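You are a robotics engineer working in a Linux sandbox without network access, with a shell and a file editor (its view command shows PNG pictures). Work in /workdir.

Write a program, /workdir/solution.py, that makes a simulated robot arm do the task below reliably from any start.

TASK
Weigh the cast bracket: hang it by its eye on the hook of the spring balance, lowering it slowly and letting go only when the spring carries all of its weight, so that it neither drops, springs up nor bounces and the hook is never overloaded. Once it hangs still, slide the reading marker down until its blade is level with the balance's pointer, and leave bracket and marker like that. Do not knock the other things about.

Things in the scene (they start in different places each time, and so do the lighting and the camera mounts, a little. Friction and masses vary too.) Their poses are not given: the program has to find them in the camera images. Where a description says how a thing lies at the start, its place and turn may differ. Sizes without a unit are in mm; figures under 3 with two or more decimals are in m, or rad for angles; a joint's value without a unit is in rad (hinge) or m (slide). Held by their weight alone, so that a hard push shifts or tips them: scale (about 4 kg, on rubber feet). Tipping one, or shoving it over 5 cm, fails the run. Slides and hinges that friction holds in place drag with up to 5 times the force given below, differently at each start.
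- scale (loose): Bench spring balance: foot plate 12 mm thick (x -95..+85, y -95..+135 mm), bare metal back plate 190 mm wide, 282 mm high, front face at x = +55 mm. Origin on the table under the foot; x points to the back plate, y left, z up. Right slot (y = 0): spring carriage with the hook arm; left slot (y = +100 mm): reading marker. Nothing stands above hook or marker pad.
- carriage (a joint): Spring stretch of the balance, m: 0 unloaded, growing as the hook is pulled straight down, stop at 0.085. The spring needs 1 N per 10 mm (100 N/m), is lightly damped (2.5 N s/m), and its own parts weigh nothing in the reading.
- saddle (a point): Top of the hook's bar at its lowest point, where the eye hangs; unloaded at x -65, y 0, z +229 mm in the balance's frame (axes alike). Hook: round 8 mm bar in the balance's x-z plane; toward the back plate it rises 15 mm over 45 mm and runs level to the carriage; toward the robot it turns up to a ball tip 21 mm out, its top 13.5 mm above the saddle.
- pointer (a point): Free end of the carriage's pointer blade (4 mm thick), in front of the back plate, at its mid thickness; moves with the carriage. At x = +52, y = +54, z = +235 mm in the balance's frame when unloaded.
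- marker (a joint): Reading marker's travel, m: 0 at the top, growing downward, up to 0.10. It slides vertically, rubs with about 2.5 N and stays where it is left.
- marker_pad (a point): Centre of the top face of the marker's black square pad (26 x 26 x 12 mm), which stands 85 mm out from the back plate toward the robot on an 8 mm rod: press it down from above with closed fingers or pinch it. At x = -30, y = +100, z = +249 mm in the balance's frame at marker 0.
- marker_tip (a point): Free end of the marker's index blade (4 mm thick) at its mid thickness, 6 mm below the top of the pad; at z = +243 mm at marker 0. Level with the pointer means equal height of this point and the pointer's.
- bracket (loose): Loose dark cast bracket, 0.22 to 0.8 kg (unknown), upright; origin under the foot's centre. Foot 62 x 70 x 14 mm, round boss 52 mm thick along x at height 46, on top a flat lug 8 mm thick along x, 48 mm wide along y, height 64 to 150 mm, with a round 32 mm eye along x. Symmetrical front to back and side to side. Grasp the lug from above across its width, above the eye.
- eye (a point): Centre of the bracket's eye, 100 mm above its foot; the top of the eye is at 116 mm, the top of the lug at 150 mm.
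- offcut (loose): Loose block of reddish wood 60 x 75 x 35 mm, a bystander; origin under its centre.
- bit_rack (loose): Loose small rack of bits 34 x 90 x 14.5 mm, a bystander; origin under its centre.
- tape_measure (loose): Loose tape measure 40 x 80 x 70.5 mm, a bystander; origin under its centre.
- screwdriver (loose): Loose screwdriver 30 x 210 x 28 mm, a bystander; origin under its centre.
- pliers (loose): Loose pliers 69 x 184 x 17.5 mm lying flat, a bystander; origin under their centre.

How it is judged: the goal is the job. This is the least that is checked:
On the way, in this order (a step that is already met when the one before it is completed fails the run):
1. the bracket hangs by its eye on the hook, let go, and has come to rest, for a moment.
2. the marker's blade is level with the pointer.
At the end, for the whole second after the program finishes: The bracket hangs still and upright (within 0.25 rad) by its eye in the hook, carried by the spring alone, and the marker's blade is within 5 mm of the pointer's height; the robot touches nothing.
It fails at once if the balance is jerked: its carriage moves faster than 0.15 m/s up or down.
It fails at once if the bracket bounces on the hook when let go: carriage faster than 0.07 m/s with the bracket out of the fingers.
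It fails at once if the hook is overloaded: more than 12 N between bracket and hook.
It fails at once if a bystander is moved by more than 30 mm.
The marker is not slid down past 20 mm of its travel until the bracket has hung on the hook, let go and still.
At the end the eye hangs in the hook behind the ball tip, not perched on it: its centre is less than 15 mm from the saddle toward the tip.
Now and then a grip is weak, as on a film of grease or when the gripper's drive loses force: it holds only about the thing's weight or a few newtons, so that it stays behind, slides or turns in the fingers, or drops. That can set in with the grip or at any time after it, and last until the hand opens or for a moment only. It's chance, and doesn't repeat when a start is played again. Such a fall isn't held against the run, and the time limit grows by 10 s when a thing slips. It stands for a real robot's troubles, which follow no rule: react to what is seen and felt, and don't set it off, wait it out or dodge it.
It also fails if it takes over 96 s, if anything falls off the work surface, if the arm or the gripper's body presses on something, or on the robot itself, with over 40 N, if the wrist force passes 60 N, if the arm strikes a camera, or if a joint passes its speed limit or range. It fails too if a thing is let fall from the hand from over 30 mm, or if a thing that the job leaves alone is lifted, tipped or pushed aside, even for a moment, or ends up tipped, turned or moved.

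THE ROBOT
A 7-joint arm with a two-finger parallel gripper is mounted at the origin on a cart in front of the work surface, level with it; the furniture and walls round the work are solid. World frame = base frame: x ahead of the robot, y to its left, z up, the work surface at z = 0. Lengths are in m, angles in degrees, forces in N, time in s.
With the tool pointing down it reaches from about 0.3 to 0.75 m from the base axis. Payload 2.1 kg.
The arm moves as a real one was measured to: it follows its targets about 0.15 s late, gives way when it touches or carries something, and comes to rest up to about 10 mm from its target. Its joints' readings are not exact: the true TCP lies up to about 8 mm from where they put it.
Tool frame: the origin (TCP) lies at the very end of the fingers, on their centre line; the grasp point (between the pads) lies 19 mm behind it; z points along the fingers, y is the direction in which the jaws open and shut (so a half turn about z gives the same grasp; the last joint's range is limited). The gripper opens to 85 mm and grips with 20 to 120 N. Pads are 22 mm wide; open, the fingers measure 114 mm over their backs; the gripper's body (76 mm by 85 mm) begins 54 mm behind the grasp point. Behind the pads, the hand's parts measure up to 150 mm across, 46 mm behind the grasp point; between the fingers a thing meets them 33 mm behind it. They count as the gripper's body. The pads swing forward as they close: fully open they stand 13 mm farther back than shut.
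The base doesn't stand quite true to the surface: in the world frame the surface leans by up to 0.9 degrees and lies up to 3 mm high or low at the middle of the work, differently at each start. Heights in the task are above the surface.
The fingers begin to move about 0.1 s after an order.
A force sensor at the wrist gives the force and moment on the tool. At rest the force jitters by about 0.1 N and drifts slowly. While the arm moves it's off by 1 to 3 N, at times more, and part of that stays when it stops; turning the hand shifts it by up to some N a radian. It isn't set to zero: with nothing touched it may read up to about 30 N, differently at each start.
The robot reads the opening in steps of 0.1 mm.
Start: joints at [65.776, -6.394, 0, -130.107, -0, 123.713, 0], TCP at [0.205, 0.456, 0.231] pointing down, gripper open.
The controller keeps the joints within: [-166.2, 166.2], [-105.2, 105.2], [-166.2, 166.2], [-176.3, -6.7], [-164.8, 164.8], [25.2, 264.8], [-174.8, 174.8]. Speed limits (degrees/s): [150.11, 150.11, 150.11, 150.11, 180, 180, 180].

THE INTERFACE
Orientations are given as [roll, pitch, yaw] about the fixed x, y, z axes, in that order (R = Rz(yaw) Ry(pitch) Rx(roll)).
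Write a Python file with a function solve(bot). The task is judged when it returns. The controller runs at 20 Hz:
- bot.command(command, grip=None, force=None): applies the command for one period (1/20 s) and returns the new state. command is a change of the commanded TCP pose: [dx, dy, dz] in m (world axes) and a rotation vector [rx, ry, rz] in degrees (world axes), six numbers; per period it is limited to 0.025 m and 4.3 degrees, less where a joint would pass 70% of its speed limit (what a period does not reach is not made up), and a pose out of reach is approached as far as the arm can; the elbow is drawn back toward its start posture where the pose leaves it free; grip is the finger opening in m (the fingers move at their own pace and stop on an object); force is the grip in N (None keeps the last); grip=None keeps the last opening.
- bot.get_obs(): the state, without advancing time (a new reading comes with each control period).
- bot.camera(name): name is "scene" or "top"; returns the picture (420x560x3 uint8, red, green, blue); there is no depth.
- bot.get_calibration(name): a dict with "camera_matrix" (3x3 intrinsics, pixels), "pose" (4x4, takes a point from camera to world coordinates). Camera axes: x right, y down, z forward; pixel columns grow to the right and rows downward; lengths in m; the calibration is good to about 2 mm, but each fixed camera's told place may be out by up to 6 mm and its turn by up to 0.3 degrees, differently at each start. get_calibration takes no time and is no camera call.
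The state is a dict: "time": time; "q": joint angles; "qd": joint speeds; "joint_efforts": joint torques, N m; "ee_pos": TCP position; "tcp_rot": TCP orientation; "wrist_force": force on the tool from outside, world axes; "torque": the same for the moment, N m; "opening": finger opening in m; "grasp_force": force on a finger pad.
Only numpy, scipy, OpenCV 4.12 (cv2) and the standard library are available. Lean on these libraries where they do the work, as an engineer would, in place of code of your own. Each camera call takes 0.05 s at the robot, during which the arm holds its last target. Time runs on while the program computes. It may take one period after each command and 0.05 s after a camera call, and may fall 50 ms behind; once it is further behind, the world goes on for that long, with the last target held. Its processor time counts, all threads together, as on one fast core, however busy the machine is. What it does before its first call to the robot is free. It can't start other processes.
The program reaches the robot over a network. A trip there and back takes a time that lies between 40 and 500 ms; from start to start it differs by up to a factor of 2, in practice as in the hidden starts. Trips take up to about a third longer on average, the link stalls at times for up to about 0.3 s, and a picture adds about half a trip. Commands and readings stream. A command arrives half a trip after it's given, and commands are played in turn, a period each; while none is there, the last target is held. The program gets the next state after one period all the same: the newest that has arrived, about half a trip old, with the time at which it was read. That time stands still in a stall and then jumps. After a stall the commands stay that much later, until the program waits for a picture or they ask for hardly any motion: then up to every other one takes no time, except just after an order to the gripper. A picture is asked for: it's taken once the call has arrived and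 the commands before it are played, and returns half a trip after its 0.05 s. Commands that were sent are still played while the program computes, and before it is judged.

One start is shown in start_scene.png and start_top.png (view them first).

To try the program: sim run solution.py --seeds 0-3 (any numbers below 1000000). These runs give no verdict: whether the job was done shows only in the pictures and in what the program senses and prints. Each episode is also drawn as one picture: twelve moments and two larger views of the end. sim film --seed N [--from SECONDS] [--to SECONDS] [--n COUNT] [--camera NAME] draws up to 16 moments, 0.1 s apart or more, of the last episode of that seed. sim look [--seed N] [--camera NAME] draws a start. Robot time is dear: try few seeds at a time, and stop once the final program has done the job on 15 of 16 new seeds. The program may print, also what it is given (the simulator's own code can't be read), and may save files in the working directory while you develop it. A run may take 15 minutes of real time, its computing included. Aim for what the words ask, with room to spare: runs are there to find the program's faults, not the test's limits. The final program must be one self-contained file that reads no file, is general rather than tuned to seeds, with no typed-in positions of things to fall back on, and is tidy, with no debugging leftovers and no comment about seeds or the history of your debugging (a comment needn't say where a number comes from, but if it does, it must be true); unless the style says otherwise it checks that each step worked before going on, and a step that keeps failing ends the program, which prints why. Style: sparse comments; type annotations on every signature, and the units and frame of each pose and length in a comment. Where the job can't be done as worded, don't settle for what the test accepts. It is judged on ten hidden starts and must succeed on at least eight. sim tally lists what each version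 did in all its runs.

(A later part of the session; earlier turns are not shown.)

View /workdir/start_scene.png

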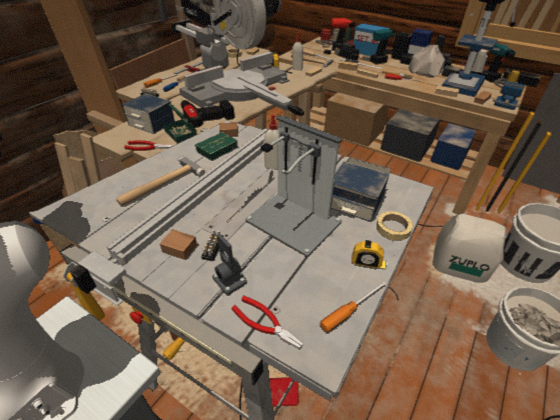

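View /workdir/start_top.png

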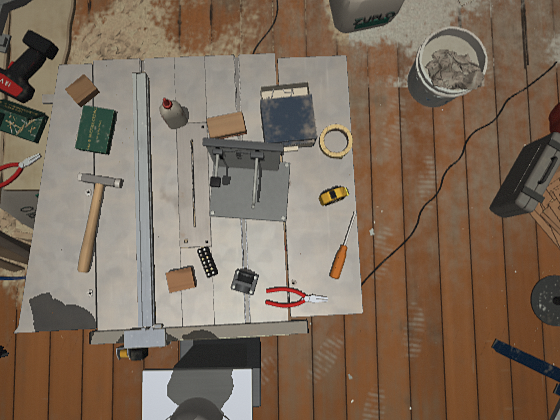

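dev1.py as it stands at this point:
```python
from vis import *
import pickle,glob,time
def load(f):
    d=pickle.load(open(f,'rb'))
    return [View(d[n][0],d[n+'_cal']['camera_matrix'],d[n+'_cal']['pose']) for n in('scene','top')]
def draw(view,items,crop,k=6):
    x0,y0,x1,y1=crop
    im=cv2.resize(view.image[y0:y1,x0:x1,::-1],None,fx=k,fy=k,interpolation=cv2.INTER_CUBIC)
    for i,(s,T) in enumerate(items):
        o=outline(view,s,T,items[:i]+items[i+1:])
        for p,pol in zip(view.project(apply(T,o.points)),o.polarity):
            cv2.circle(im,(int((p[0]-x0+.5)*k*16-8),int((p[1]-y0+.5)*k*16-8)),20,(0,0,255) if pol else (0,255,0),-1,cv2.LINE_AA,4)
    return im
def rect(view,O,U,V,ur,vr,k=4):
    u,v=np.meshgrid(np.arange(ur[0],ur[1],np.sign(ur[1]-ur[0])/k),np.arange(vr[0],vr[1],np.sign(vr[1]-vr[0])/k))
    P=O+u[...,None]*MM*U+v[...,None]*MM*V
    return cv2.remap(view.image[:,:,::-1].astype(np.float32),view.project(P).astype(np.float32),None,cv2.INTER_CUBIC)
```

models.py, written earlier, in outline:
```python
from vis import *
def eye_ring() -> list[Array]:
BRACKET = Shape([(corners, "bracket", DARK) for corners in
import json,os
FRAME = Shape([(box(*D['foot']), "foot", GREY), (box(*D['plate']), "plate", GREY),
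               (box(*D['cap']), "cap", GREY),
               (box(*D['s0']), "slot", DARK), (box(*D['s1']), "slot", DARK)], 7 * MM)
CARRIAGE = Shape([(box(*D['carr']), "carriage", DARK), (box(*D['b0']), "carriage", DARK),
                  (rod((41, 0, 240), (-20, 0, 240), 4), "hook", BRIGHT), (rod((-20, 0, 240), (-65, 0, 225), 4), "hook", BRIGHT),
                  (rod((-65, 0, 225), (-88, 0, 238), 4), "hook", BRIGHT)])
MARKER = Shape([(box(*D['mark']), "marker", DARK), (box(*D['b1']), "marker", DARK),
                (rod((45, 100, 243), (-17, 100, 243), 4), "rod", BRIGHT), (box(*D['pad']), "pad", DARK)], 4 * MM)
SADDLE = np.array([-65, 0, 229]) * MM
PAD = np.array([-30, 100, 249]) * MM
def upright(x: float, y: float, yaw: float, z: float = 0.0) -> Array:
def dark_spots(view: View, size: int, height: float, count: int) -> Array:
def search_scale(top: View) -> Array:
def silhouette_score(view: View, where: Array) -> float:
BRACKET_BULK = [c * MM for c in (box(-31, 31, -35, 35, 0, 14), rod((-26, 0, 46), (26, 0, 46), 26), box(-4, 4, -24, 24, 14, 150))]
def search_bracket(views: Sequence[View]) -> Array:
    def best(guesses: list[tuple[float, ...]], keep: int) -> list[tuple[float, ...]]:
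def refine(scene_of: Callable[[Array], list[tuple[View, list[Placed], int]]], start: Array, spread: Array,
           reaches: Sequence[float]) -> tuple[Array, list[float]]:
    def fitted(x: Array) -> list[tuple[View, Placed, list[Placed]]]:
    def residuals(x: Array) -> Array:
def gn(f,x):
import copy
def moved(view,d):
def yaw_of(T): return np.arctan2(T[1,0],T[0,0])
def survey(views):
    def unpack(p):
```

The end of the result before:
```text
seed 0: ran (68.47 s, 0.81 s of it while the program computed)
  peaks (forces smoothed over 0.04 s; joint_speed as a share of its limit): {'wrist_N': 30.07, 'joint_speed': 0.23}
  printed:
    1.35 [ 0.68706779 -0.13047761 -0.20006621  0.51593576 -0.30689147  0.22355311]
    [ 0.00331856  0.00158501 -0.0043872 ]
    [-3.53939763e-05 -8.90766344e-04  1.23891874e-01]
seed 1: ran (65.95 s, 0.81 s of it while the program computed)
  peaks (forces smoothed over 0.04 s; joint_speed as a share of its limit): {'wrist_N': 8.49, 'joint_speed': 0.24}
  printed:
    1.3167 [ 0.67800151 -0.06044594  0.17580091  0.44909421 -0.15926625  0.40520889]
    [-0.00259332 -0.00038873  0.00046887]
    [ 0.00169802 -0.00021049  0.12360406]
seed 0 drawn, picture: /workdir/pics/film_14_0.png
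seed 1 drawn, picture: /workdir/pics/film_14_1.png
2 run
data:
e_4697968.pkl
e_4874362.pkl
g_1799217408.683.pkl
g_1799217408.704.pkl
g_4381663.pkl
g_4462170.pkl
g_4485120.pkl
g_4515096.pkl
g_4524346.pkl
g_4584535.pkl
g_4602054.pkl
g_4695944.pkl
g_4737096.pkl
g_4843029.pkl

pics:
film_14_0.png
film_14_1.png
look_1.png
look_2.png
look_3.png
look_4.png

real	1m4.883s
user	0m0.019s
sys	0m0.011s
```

```bash
cd /workdir; python3 -c "import matplotlib; print(matplotlib.__version__)"; cat > plot.py <<'E'
import numpy as np,cv2
def plot(t,rows,name,marks=(),W=1900,H=230):
    ims=[]
    for title,Y in rows:
        Y=np.array(Y,float).reshape(len(t),-1); im=np.full((H,W,3),255,np.uint8)
        lo,hi=np.nanmin(Y),np.nanmax(Y)+1e-9
        X=(50+(t-t[0])/(t[-1]-t[0])*(W-60)); f=lambda y:(H-15-(y-lo)/(hi-lo)*(H-30))
        st=10**np.floor(np.log10((hi-lo)/4)); st*= 5 if (hi-lo)/st>25 else 2 if (hi-lo)/st>12 else 1
        for g in np.arange(np.ceil(lo/st)*st,hi,st):
            cv2.line(im,(50,int(f(g))),(W,int(f(g))),(225,)*3); cv2.putText(im,'%.4g'%round(g,6),(0,int(f(g))+4),0,.4,(0,0,0))
        for s in range(int(t[0])+1,int(t[-1])+1,2): cv2.putText(im,str(s),(int(np.interp(s,t,X)),H-2),0,.35,(0,0,0))
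        for s,n in marks:
            x=int(np.interp(s,t,X)); cv2.line(im,(x,0),(x,H),(200,200,0)); cv2.putText(im,n,(x,24),0,.4,(100,100,0))
        for k in range(Y.shape[1]):
            cv2.polylines(im,[np.c_[X,f(Y[:,k])].astype(np.int32)],False,[(0,0,220),(0,160,0),(220,0,0),(0,0,0),(200,0,200),(0,160,200),(128,128,128)][k],1,cv2.LINE_AA)
        cv2.putText(im,title,(60,11),0,.45,(0,0,0)); ims.append(im)
    cv2.imwrite(name,np.vstack(ims))
E
python3 - <<'E'
import pickle,glob
from plot import *
for i,f in enumerate(sorted(glob.glob('data/e_*'))):
    L=pickle.load(open(f,'rb'))['log']; g=lambda k:np.array([l[k] for l in L])
    t=g('time'); m=[(L[i]['time'],L[i]['tag']) for i in range(1,len(L)) if L[i]['tag']!=L[i-1]['tag']]
    F=g('wrist_force')-g('wrist_force')[0]
    plot(t,[('z',np.c_[g('ee_pos')[:,2],g('cmd')[:,2]]*1e3),('err',np.clip((g('ee_pos')-g('cmd'))*1e3,-12,12)),('Fz',np.clip(F[:,2],-12,5)),('Fxy',np.clip(F[:,:2],-6,6)),('T',g('torque')-g('torque')[0]),('eff',(g('joint_efforts')-g('joint_efforts')[200])[:,[1,3,5]].clip(-8,8)),('open',np.c_[g('opening')*1e3,g('grasp_force')]),('rot',np.c_[g('tcp_rot')[:,0]%360-180,g('tcp_rot')[:,1]])],f'v{i}.png',m)
E
```

View /workdir/v0.png

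View /workdir/v1.png

View /workdir/pics/film_14_0.png

```text
Traceback (most recent call last):
  File "<string>", line 1, in <module>
    import matplotlib; print(matplotlib.__version__)
    ^^^^^^^^^^^^^^^^^
ModuleNotFoundError: No module named 'matplotlib'
```

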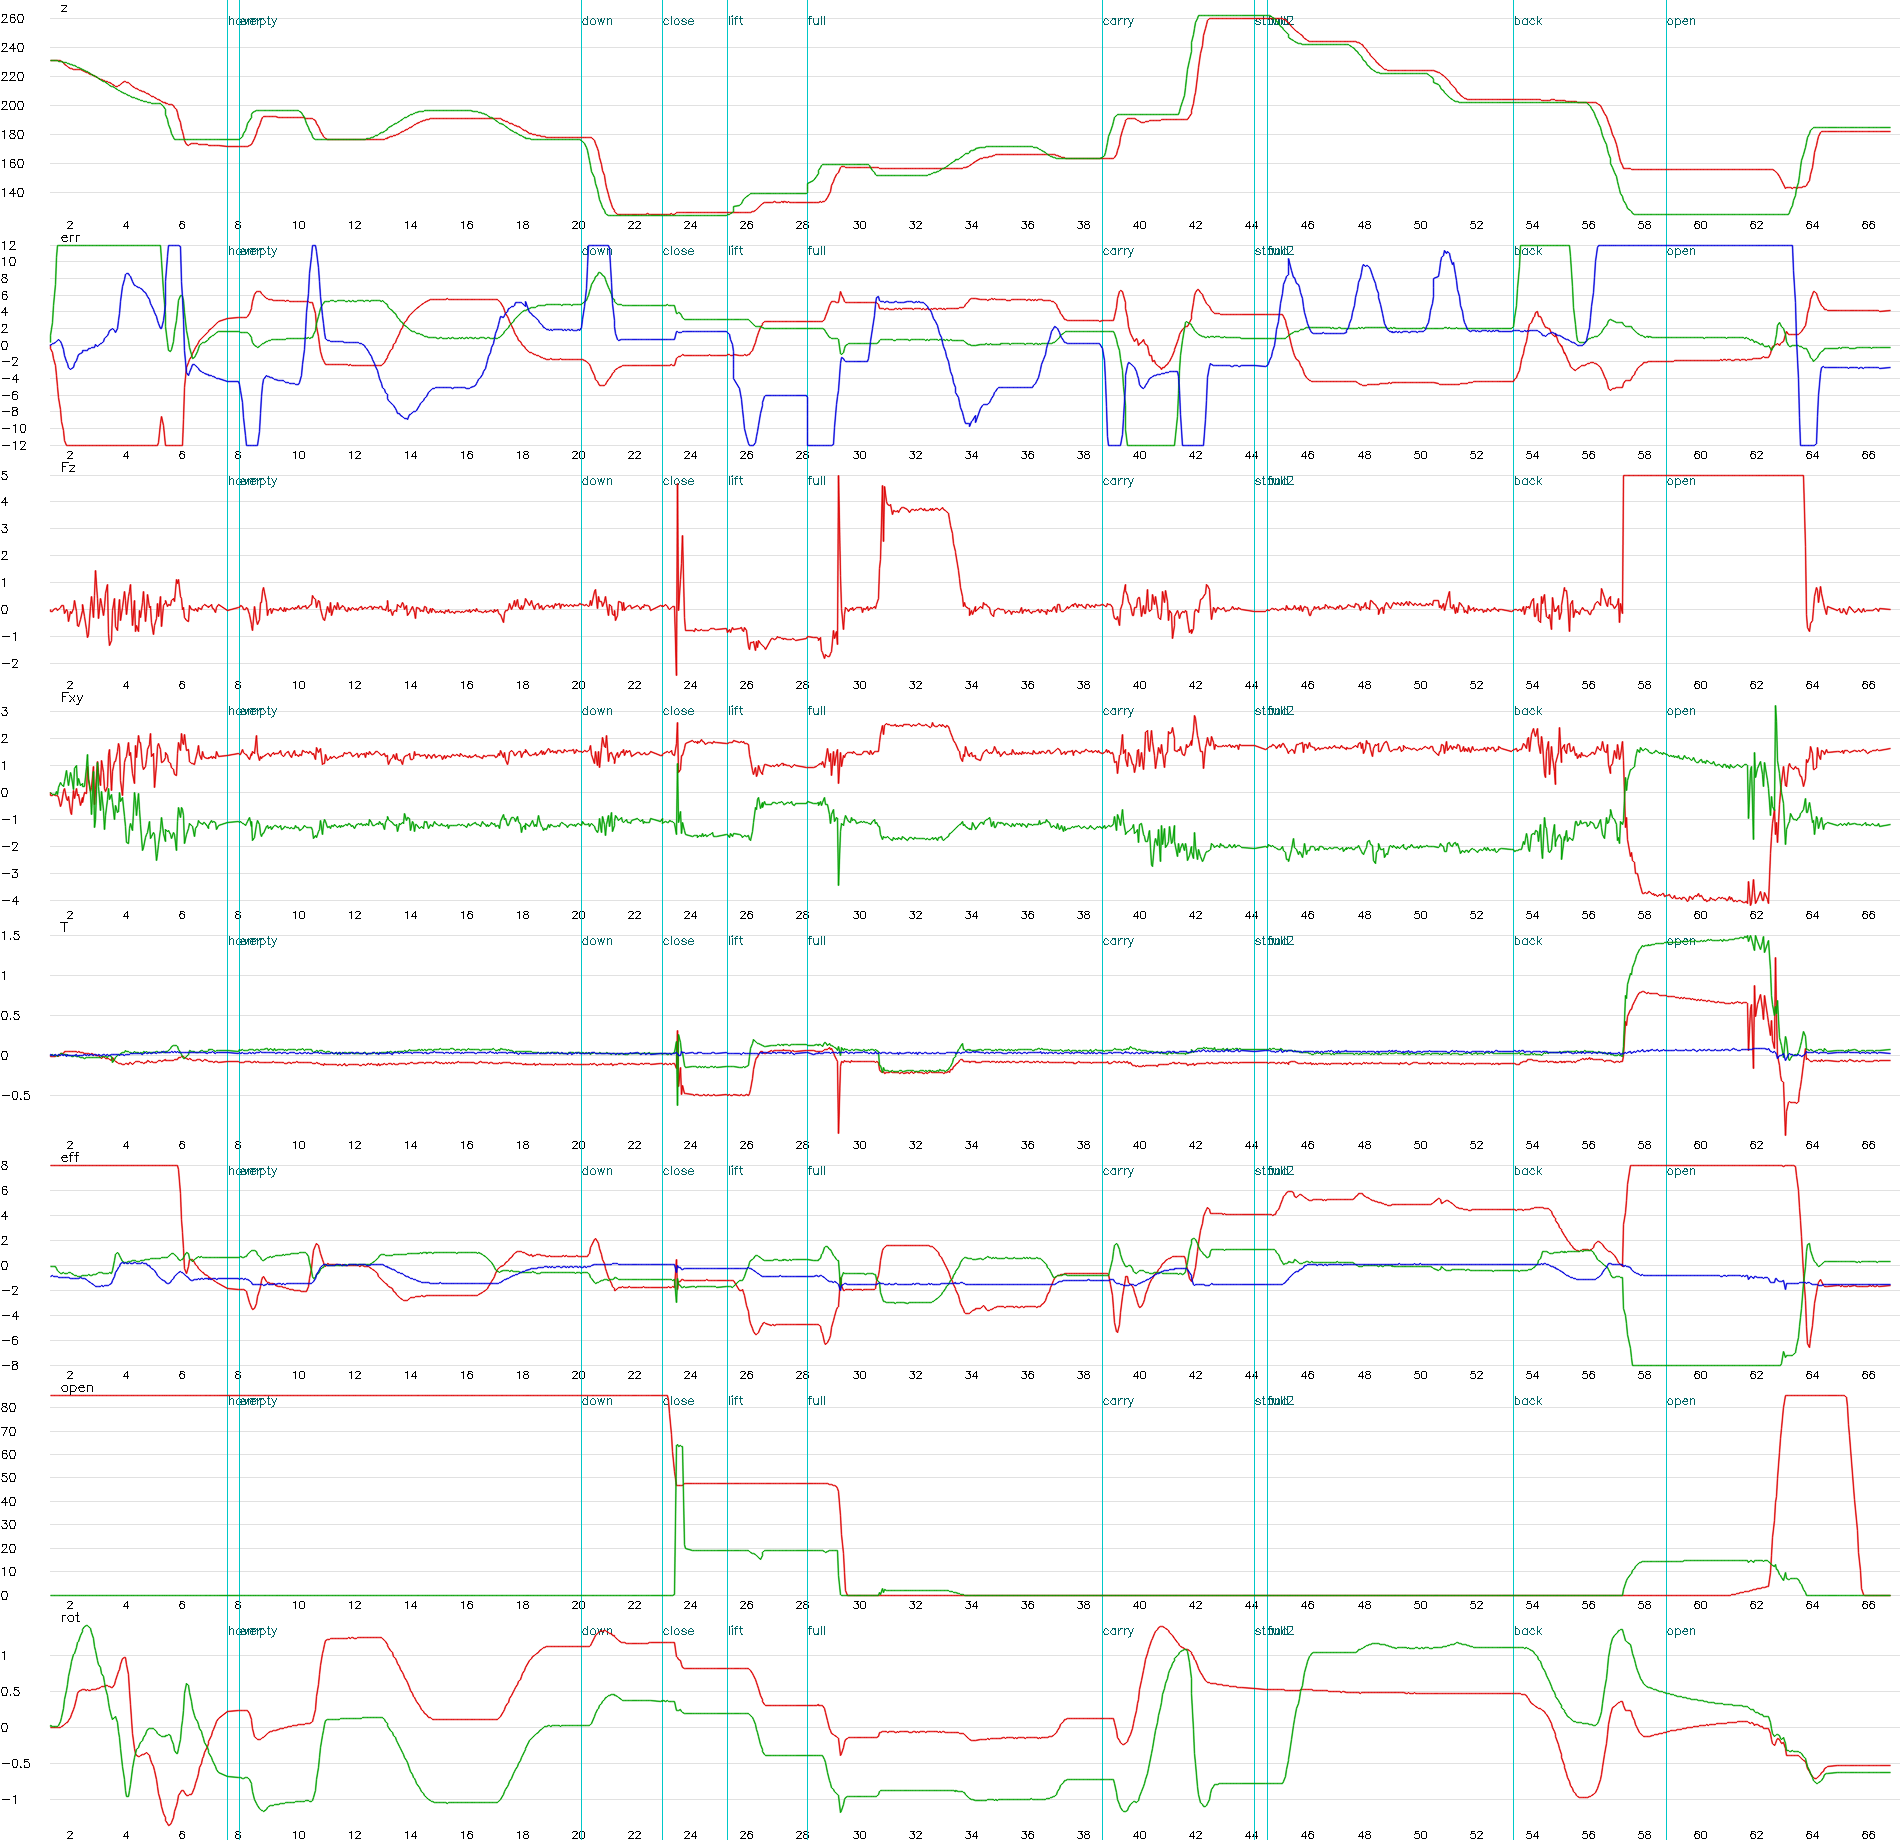

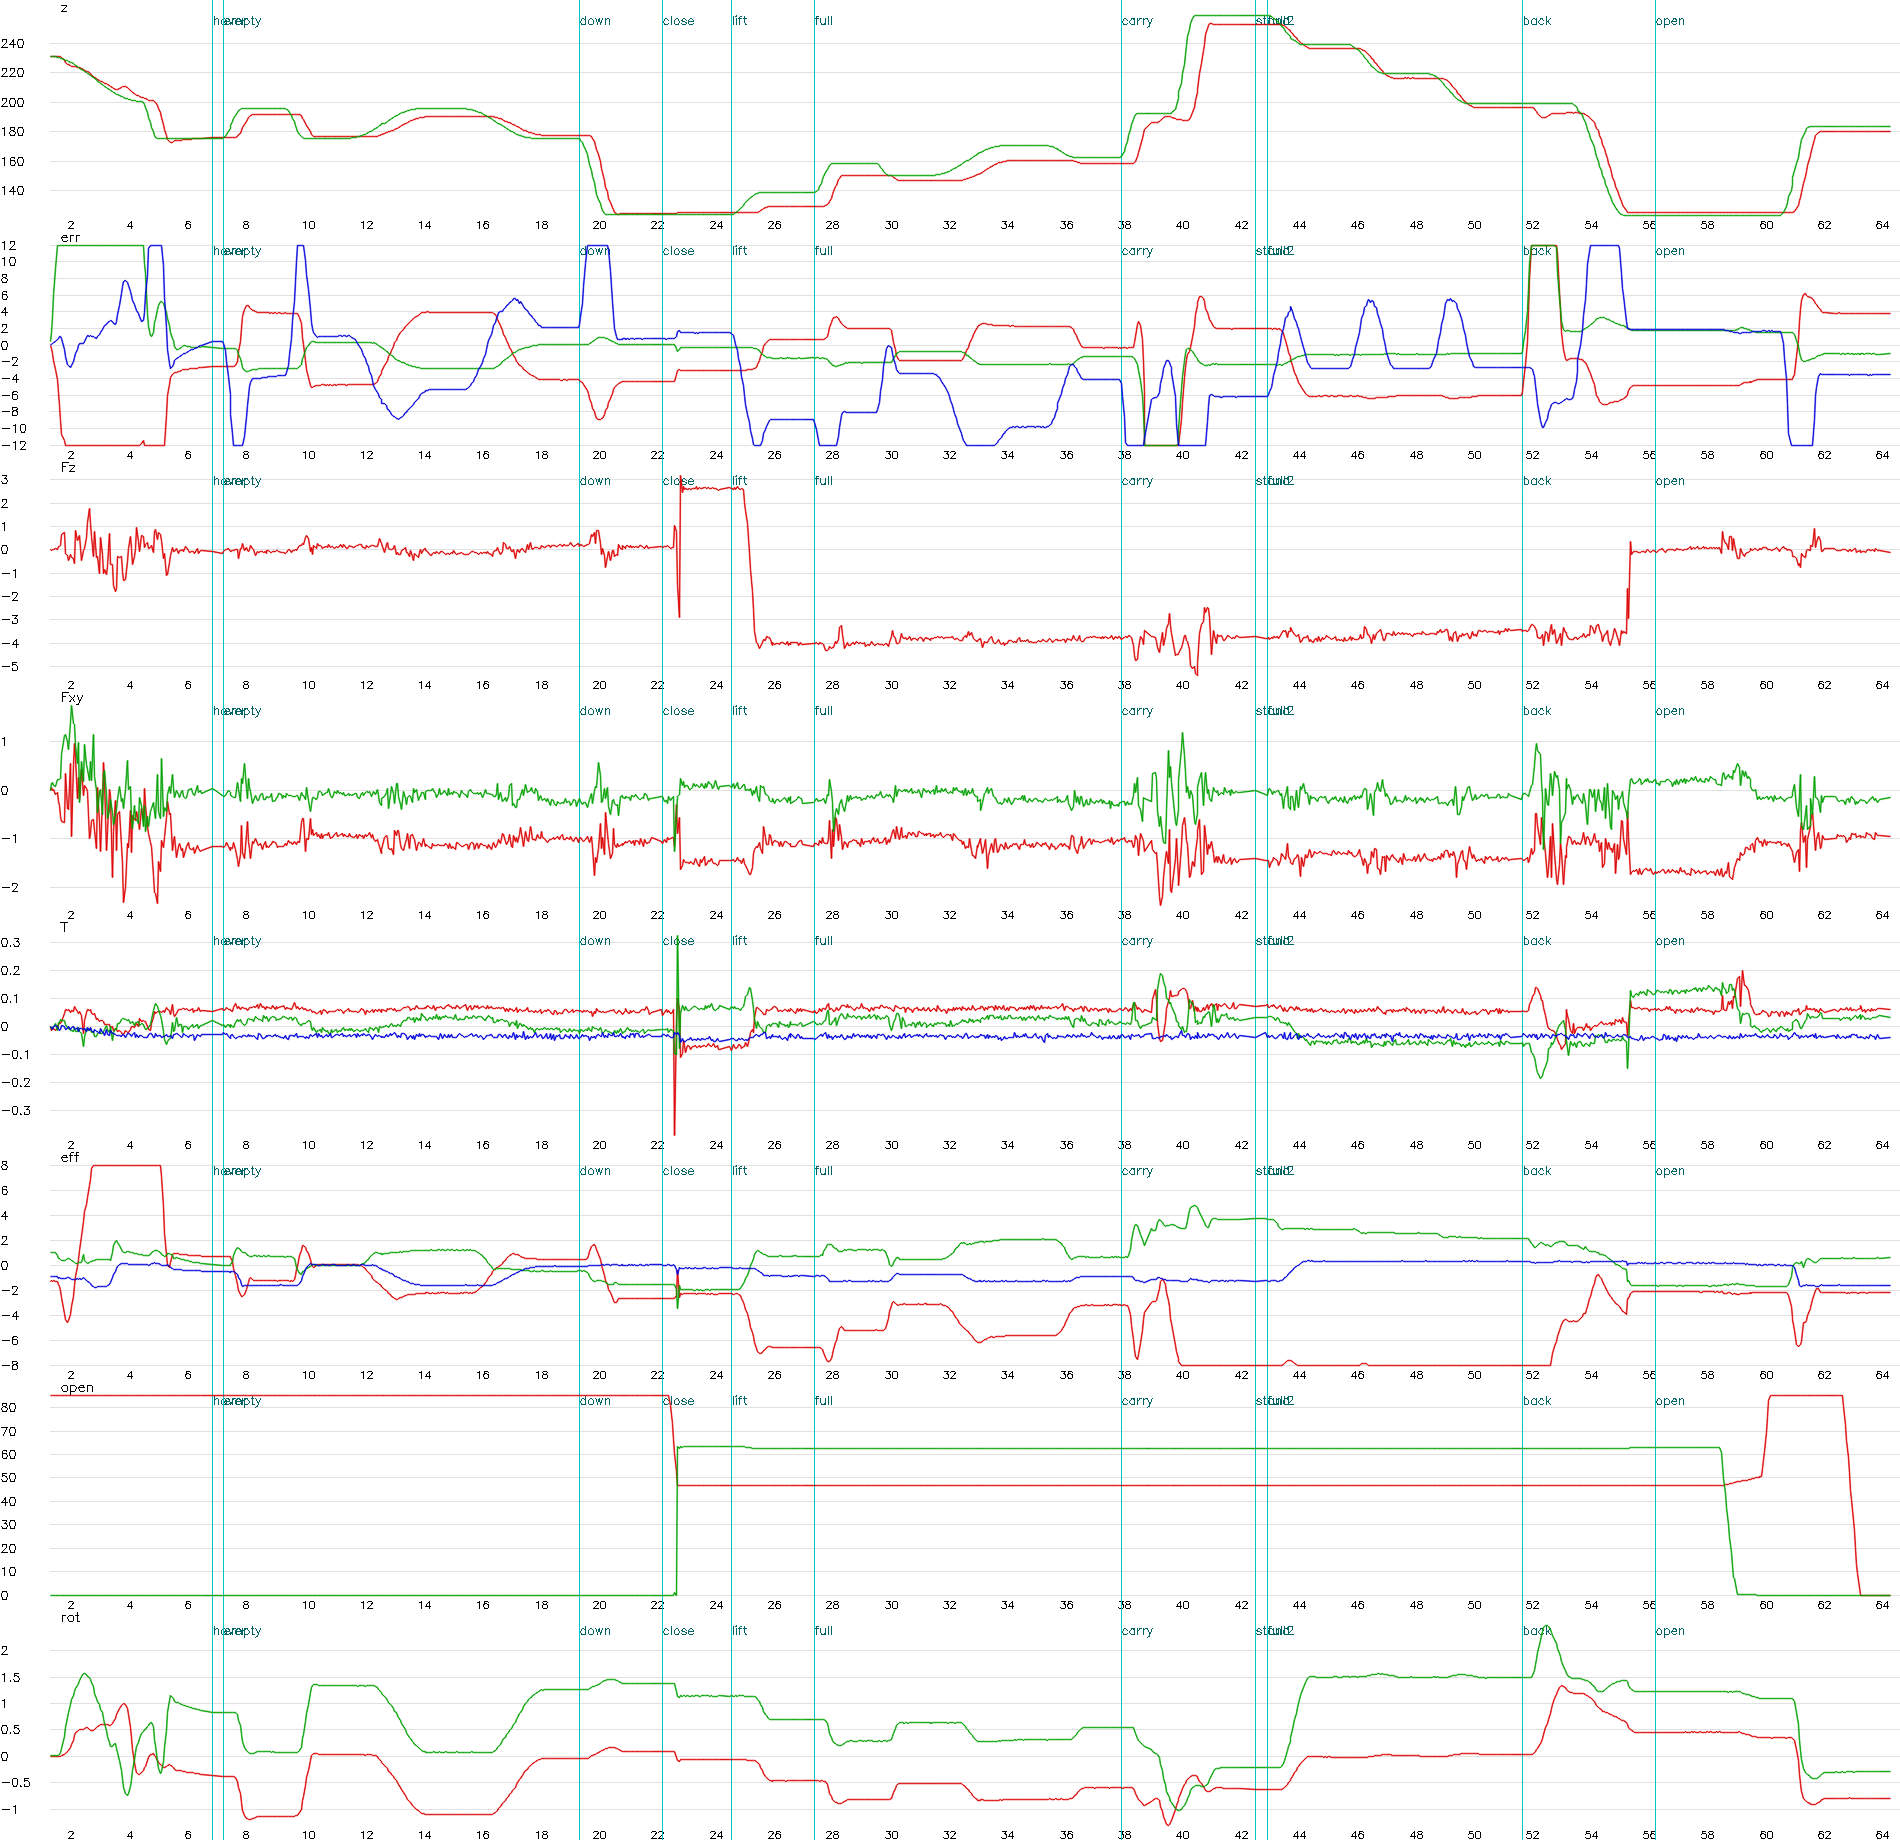

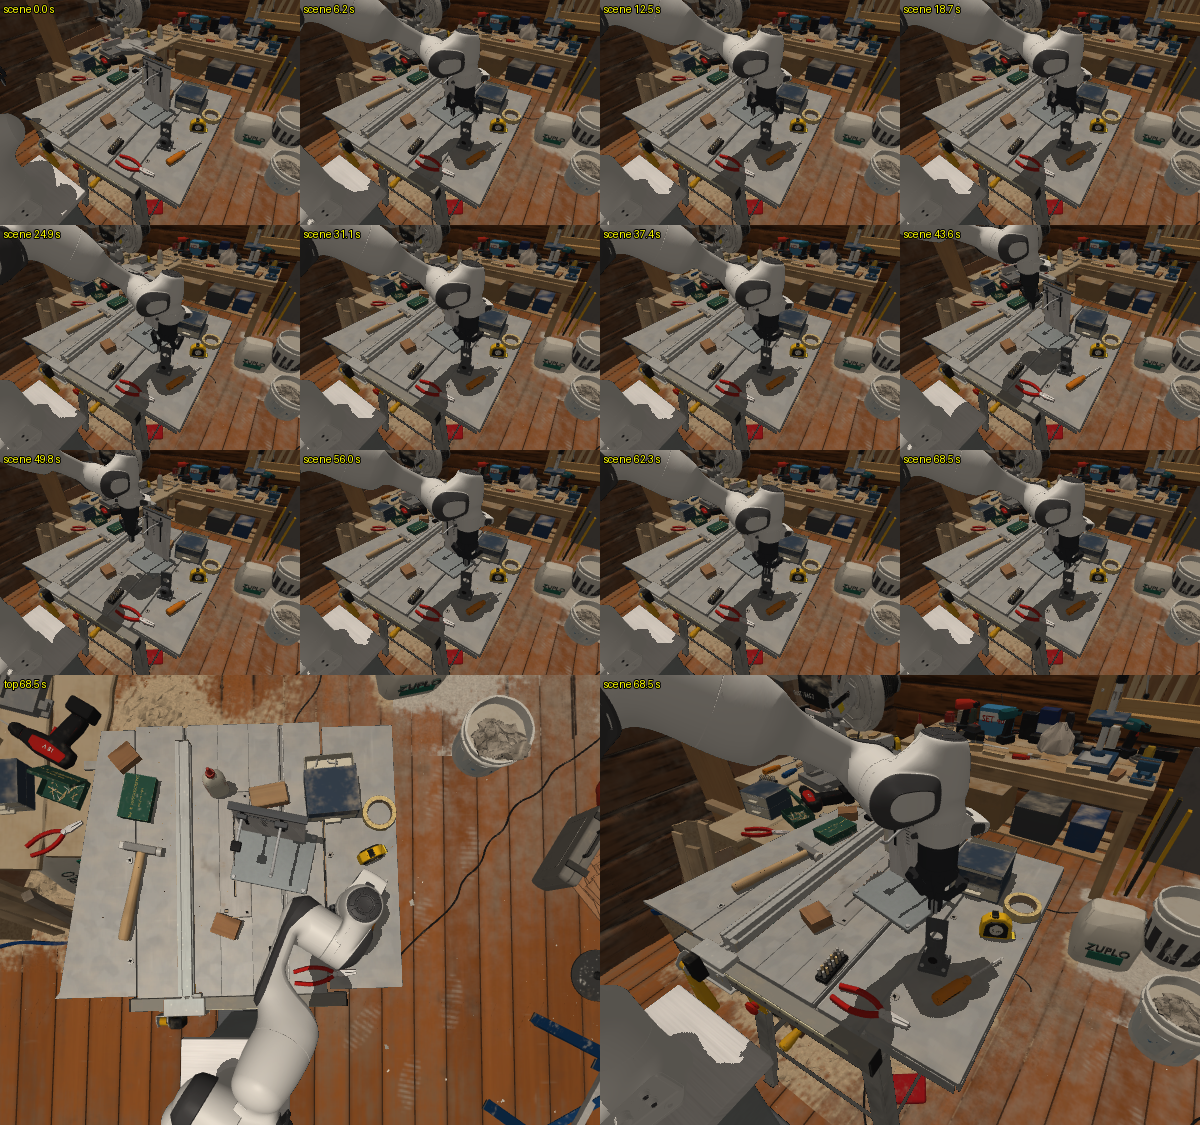

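```bash
cd /workdir; python3 - <<'E'
from dev1 import *
from models import *
rows=[]
for f in sorted(glob.glob('data/e_*')):
    d=pickle.load(open(f,'rb')); ims=[]
    for n,im,st,tag in d['pics']:
        if n!='scene': continue
        v=View(im,*d['v'][0][1:]); x,y=v.project(st['ee_pos']).astype(int)
        c=cv2.resize(im[y-55:y+55,x-40:x+40,::-1],None,fx=6,fy=6,interpolation=cv2.INTER_CUBIC)
        c=(255*(c/255)**.7).astype(np.uint8)
        u=(v.project(st['ee_pos'])-(x-40,y-55)+.5)*6; cv2.circle(c,tuple(u.astype(int)),3,(0,0,255),-1); cv2.putText(c,tag,(5,20),0,.7,(0,255,255)); ims.append(c)
    rows.append(ims)
a,b=rows
cv2.imwrite('v0.png',np.vstack([np.hstack(a[:4]),np.hstack(b[:4]),np.hstack(b[4:8])]))
L=d['log']
for l in L:
    if 'g' in l and l['time']>58 : print(round(l['time'],2),round(l['g']*1e3,2),round(l['opening']*1e3,2),round(l['grasp_force'],1))
print([(round(l['time'],2),round(l['opening']*1e3,2),round(l['grasp_force'],1)) for l in L if l['tag']=='close'][:20])
E
```

View /workdir/v0.png

```text
58.03 45.48 46.68 62.8
58.09 45.63 46.68 62.8
58.14 45.78 46.68 62.8
58.17 45.93 46.68 62.8
58.22 46.08 46.68 62.8
58.27 46.23 46.68 62.8
58.33 46.38 46.68 62.8
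58.39 46.53 46.68 62.8
58.45 46.68 46.68 62.8
58.49 46.83 46.68 62.8
58.54 46.98 46.68 62.8
58.58 47.13 46.68 62.8
58.65 47.28 46.68 62.8
58.7 47.43 46.82 61.0
58.74 47.58 46.82 55.4
58.78 47.73 46.95 49.6
58.83 47.88 47.08 43.4
58.88 48.03 47.22 37.2
58.95 48.18 47.35 30.3
58.99 48.33 47.48 24.4
59.04 48.48 47.61 18.3
59.08 48.63 47.75 12.8
59.14 48.78 47.88 7.4
59.15 48.93 47.88 7.1
59.15 49.08 47.88 7.1
59.27 49.23 48.28 0.3
59.33 49.38 48.41 0.3
59.38 49.53 48.55 0.0
59.44 49.68 48.68 0.3
59.5 49.83 48.81 0.3
59.54 49.98 48.94 0.3
59.59 50.13 49.08 0.2
59.65 50.28 49.21 0.2
59.69 50.43 49.34 0.1
59.71 50.58 49.48 0.1
[(22.41, 85.39, 0.0), (22.46, 85.39, 0.0), (22.52, 85.39, 0.0), (22.56, 85.39, 0.0), (22.62, 85.39, 0.0), (22.67, 80.86, 0.0), (22.73, 73.15, 0.0), (22.77, 66.23, 0.0), (22.82, 60.25, 1.3), (22.87, 52.8, 0.0), (22.92, 46.68, 63.4), (22.98, 46.68, 62.6), (23.02, 46.68, 63.3), (23.07, 46.68, 63.2), (23.12, 46.68, 63.2), (23.17, 46.68, 63.2), (23.19, 46.68, 63.2), (23.27, 46.68, 63.2), (23.31, 46.68, 63.2), (23.37, 46.68, 63.2)]
```

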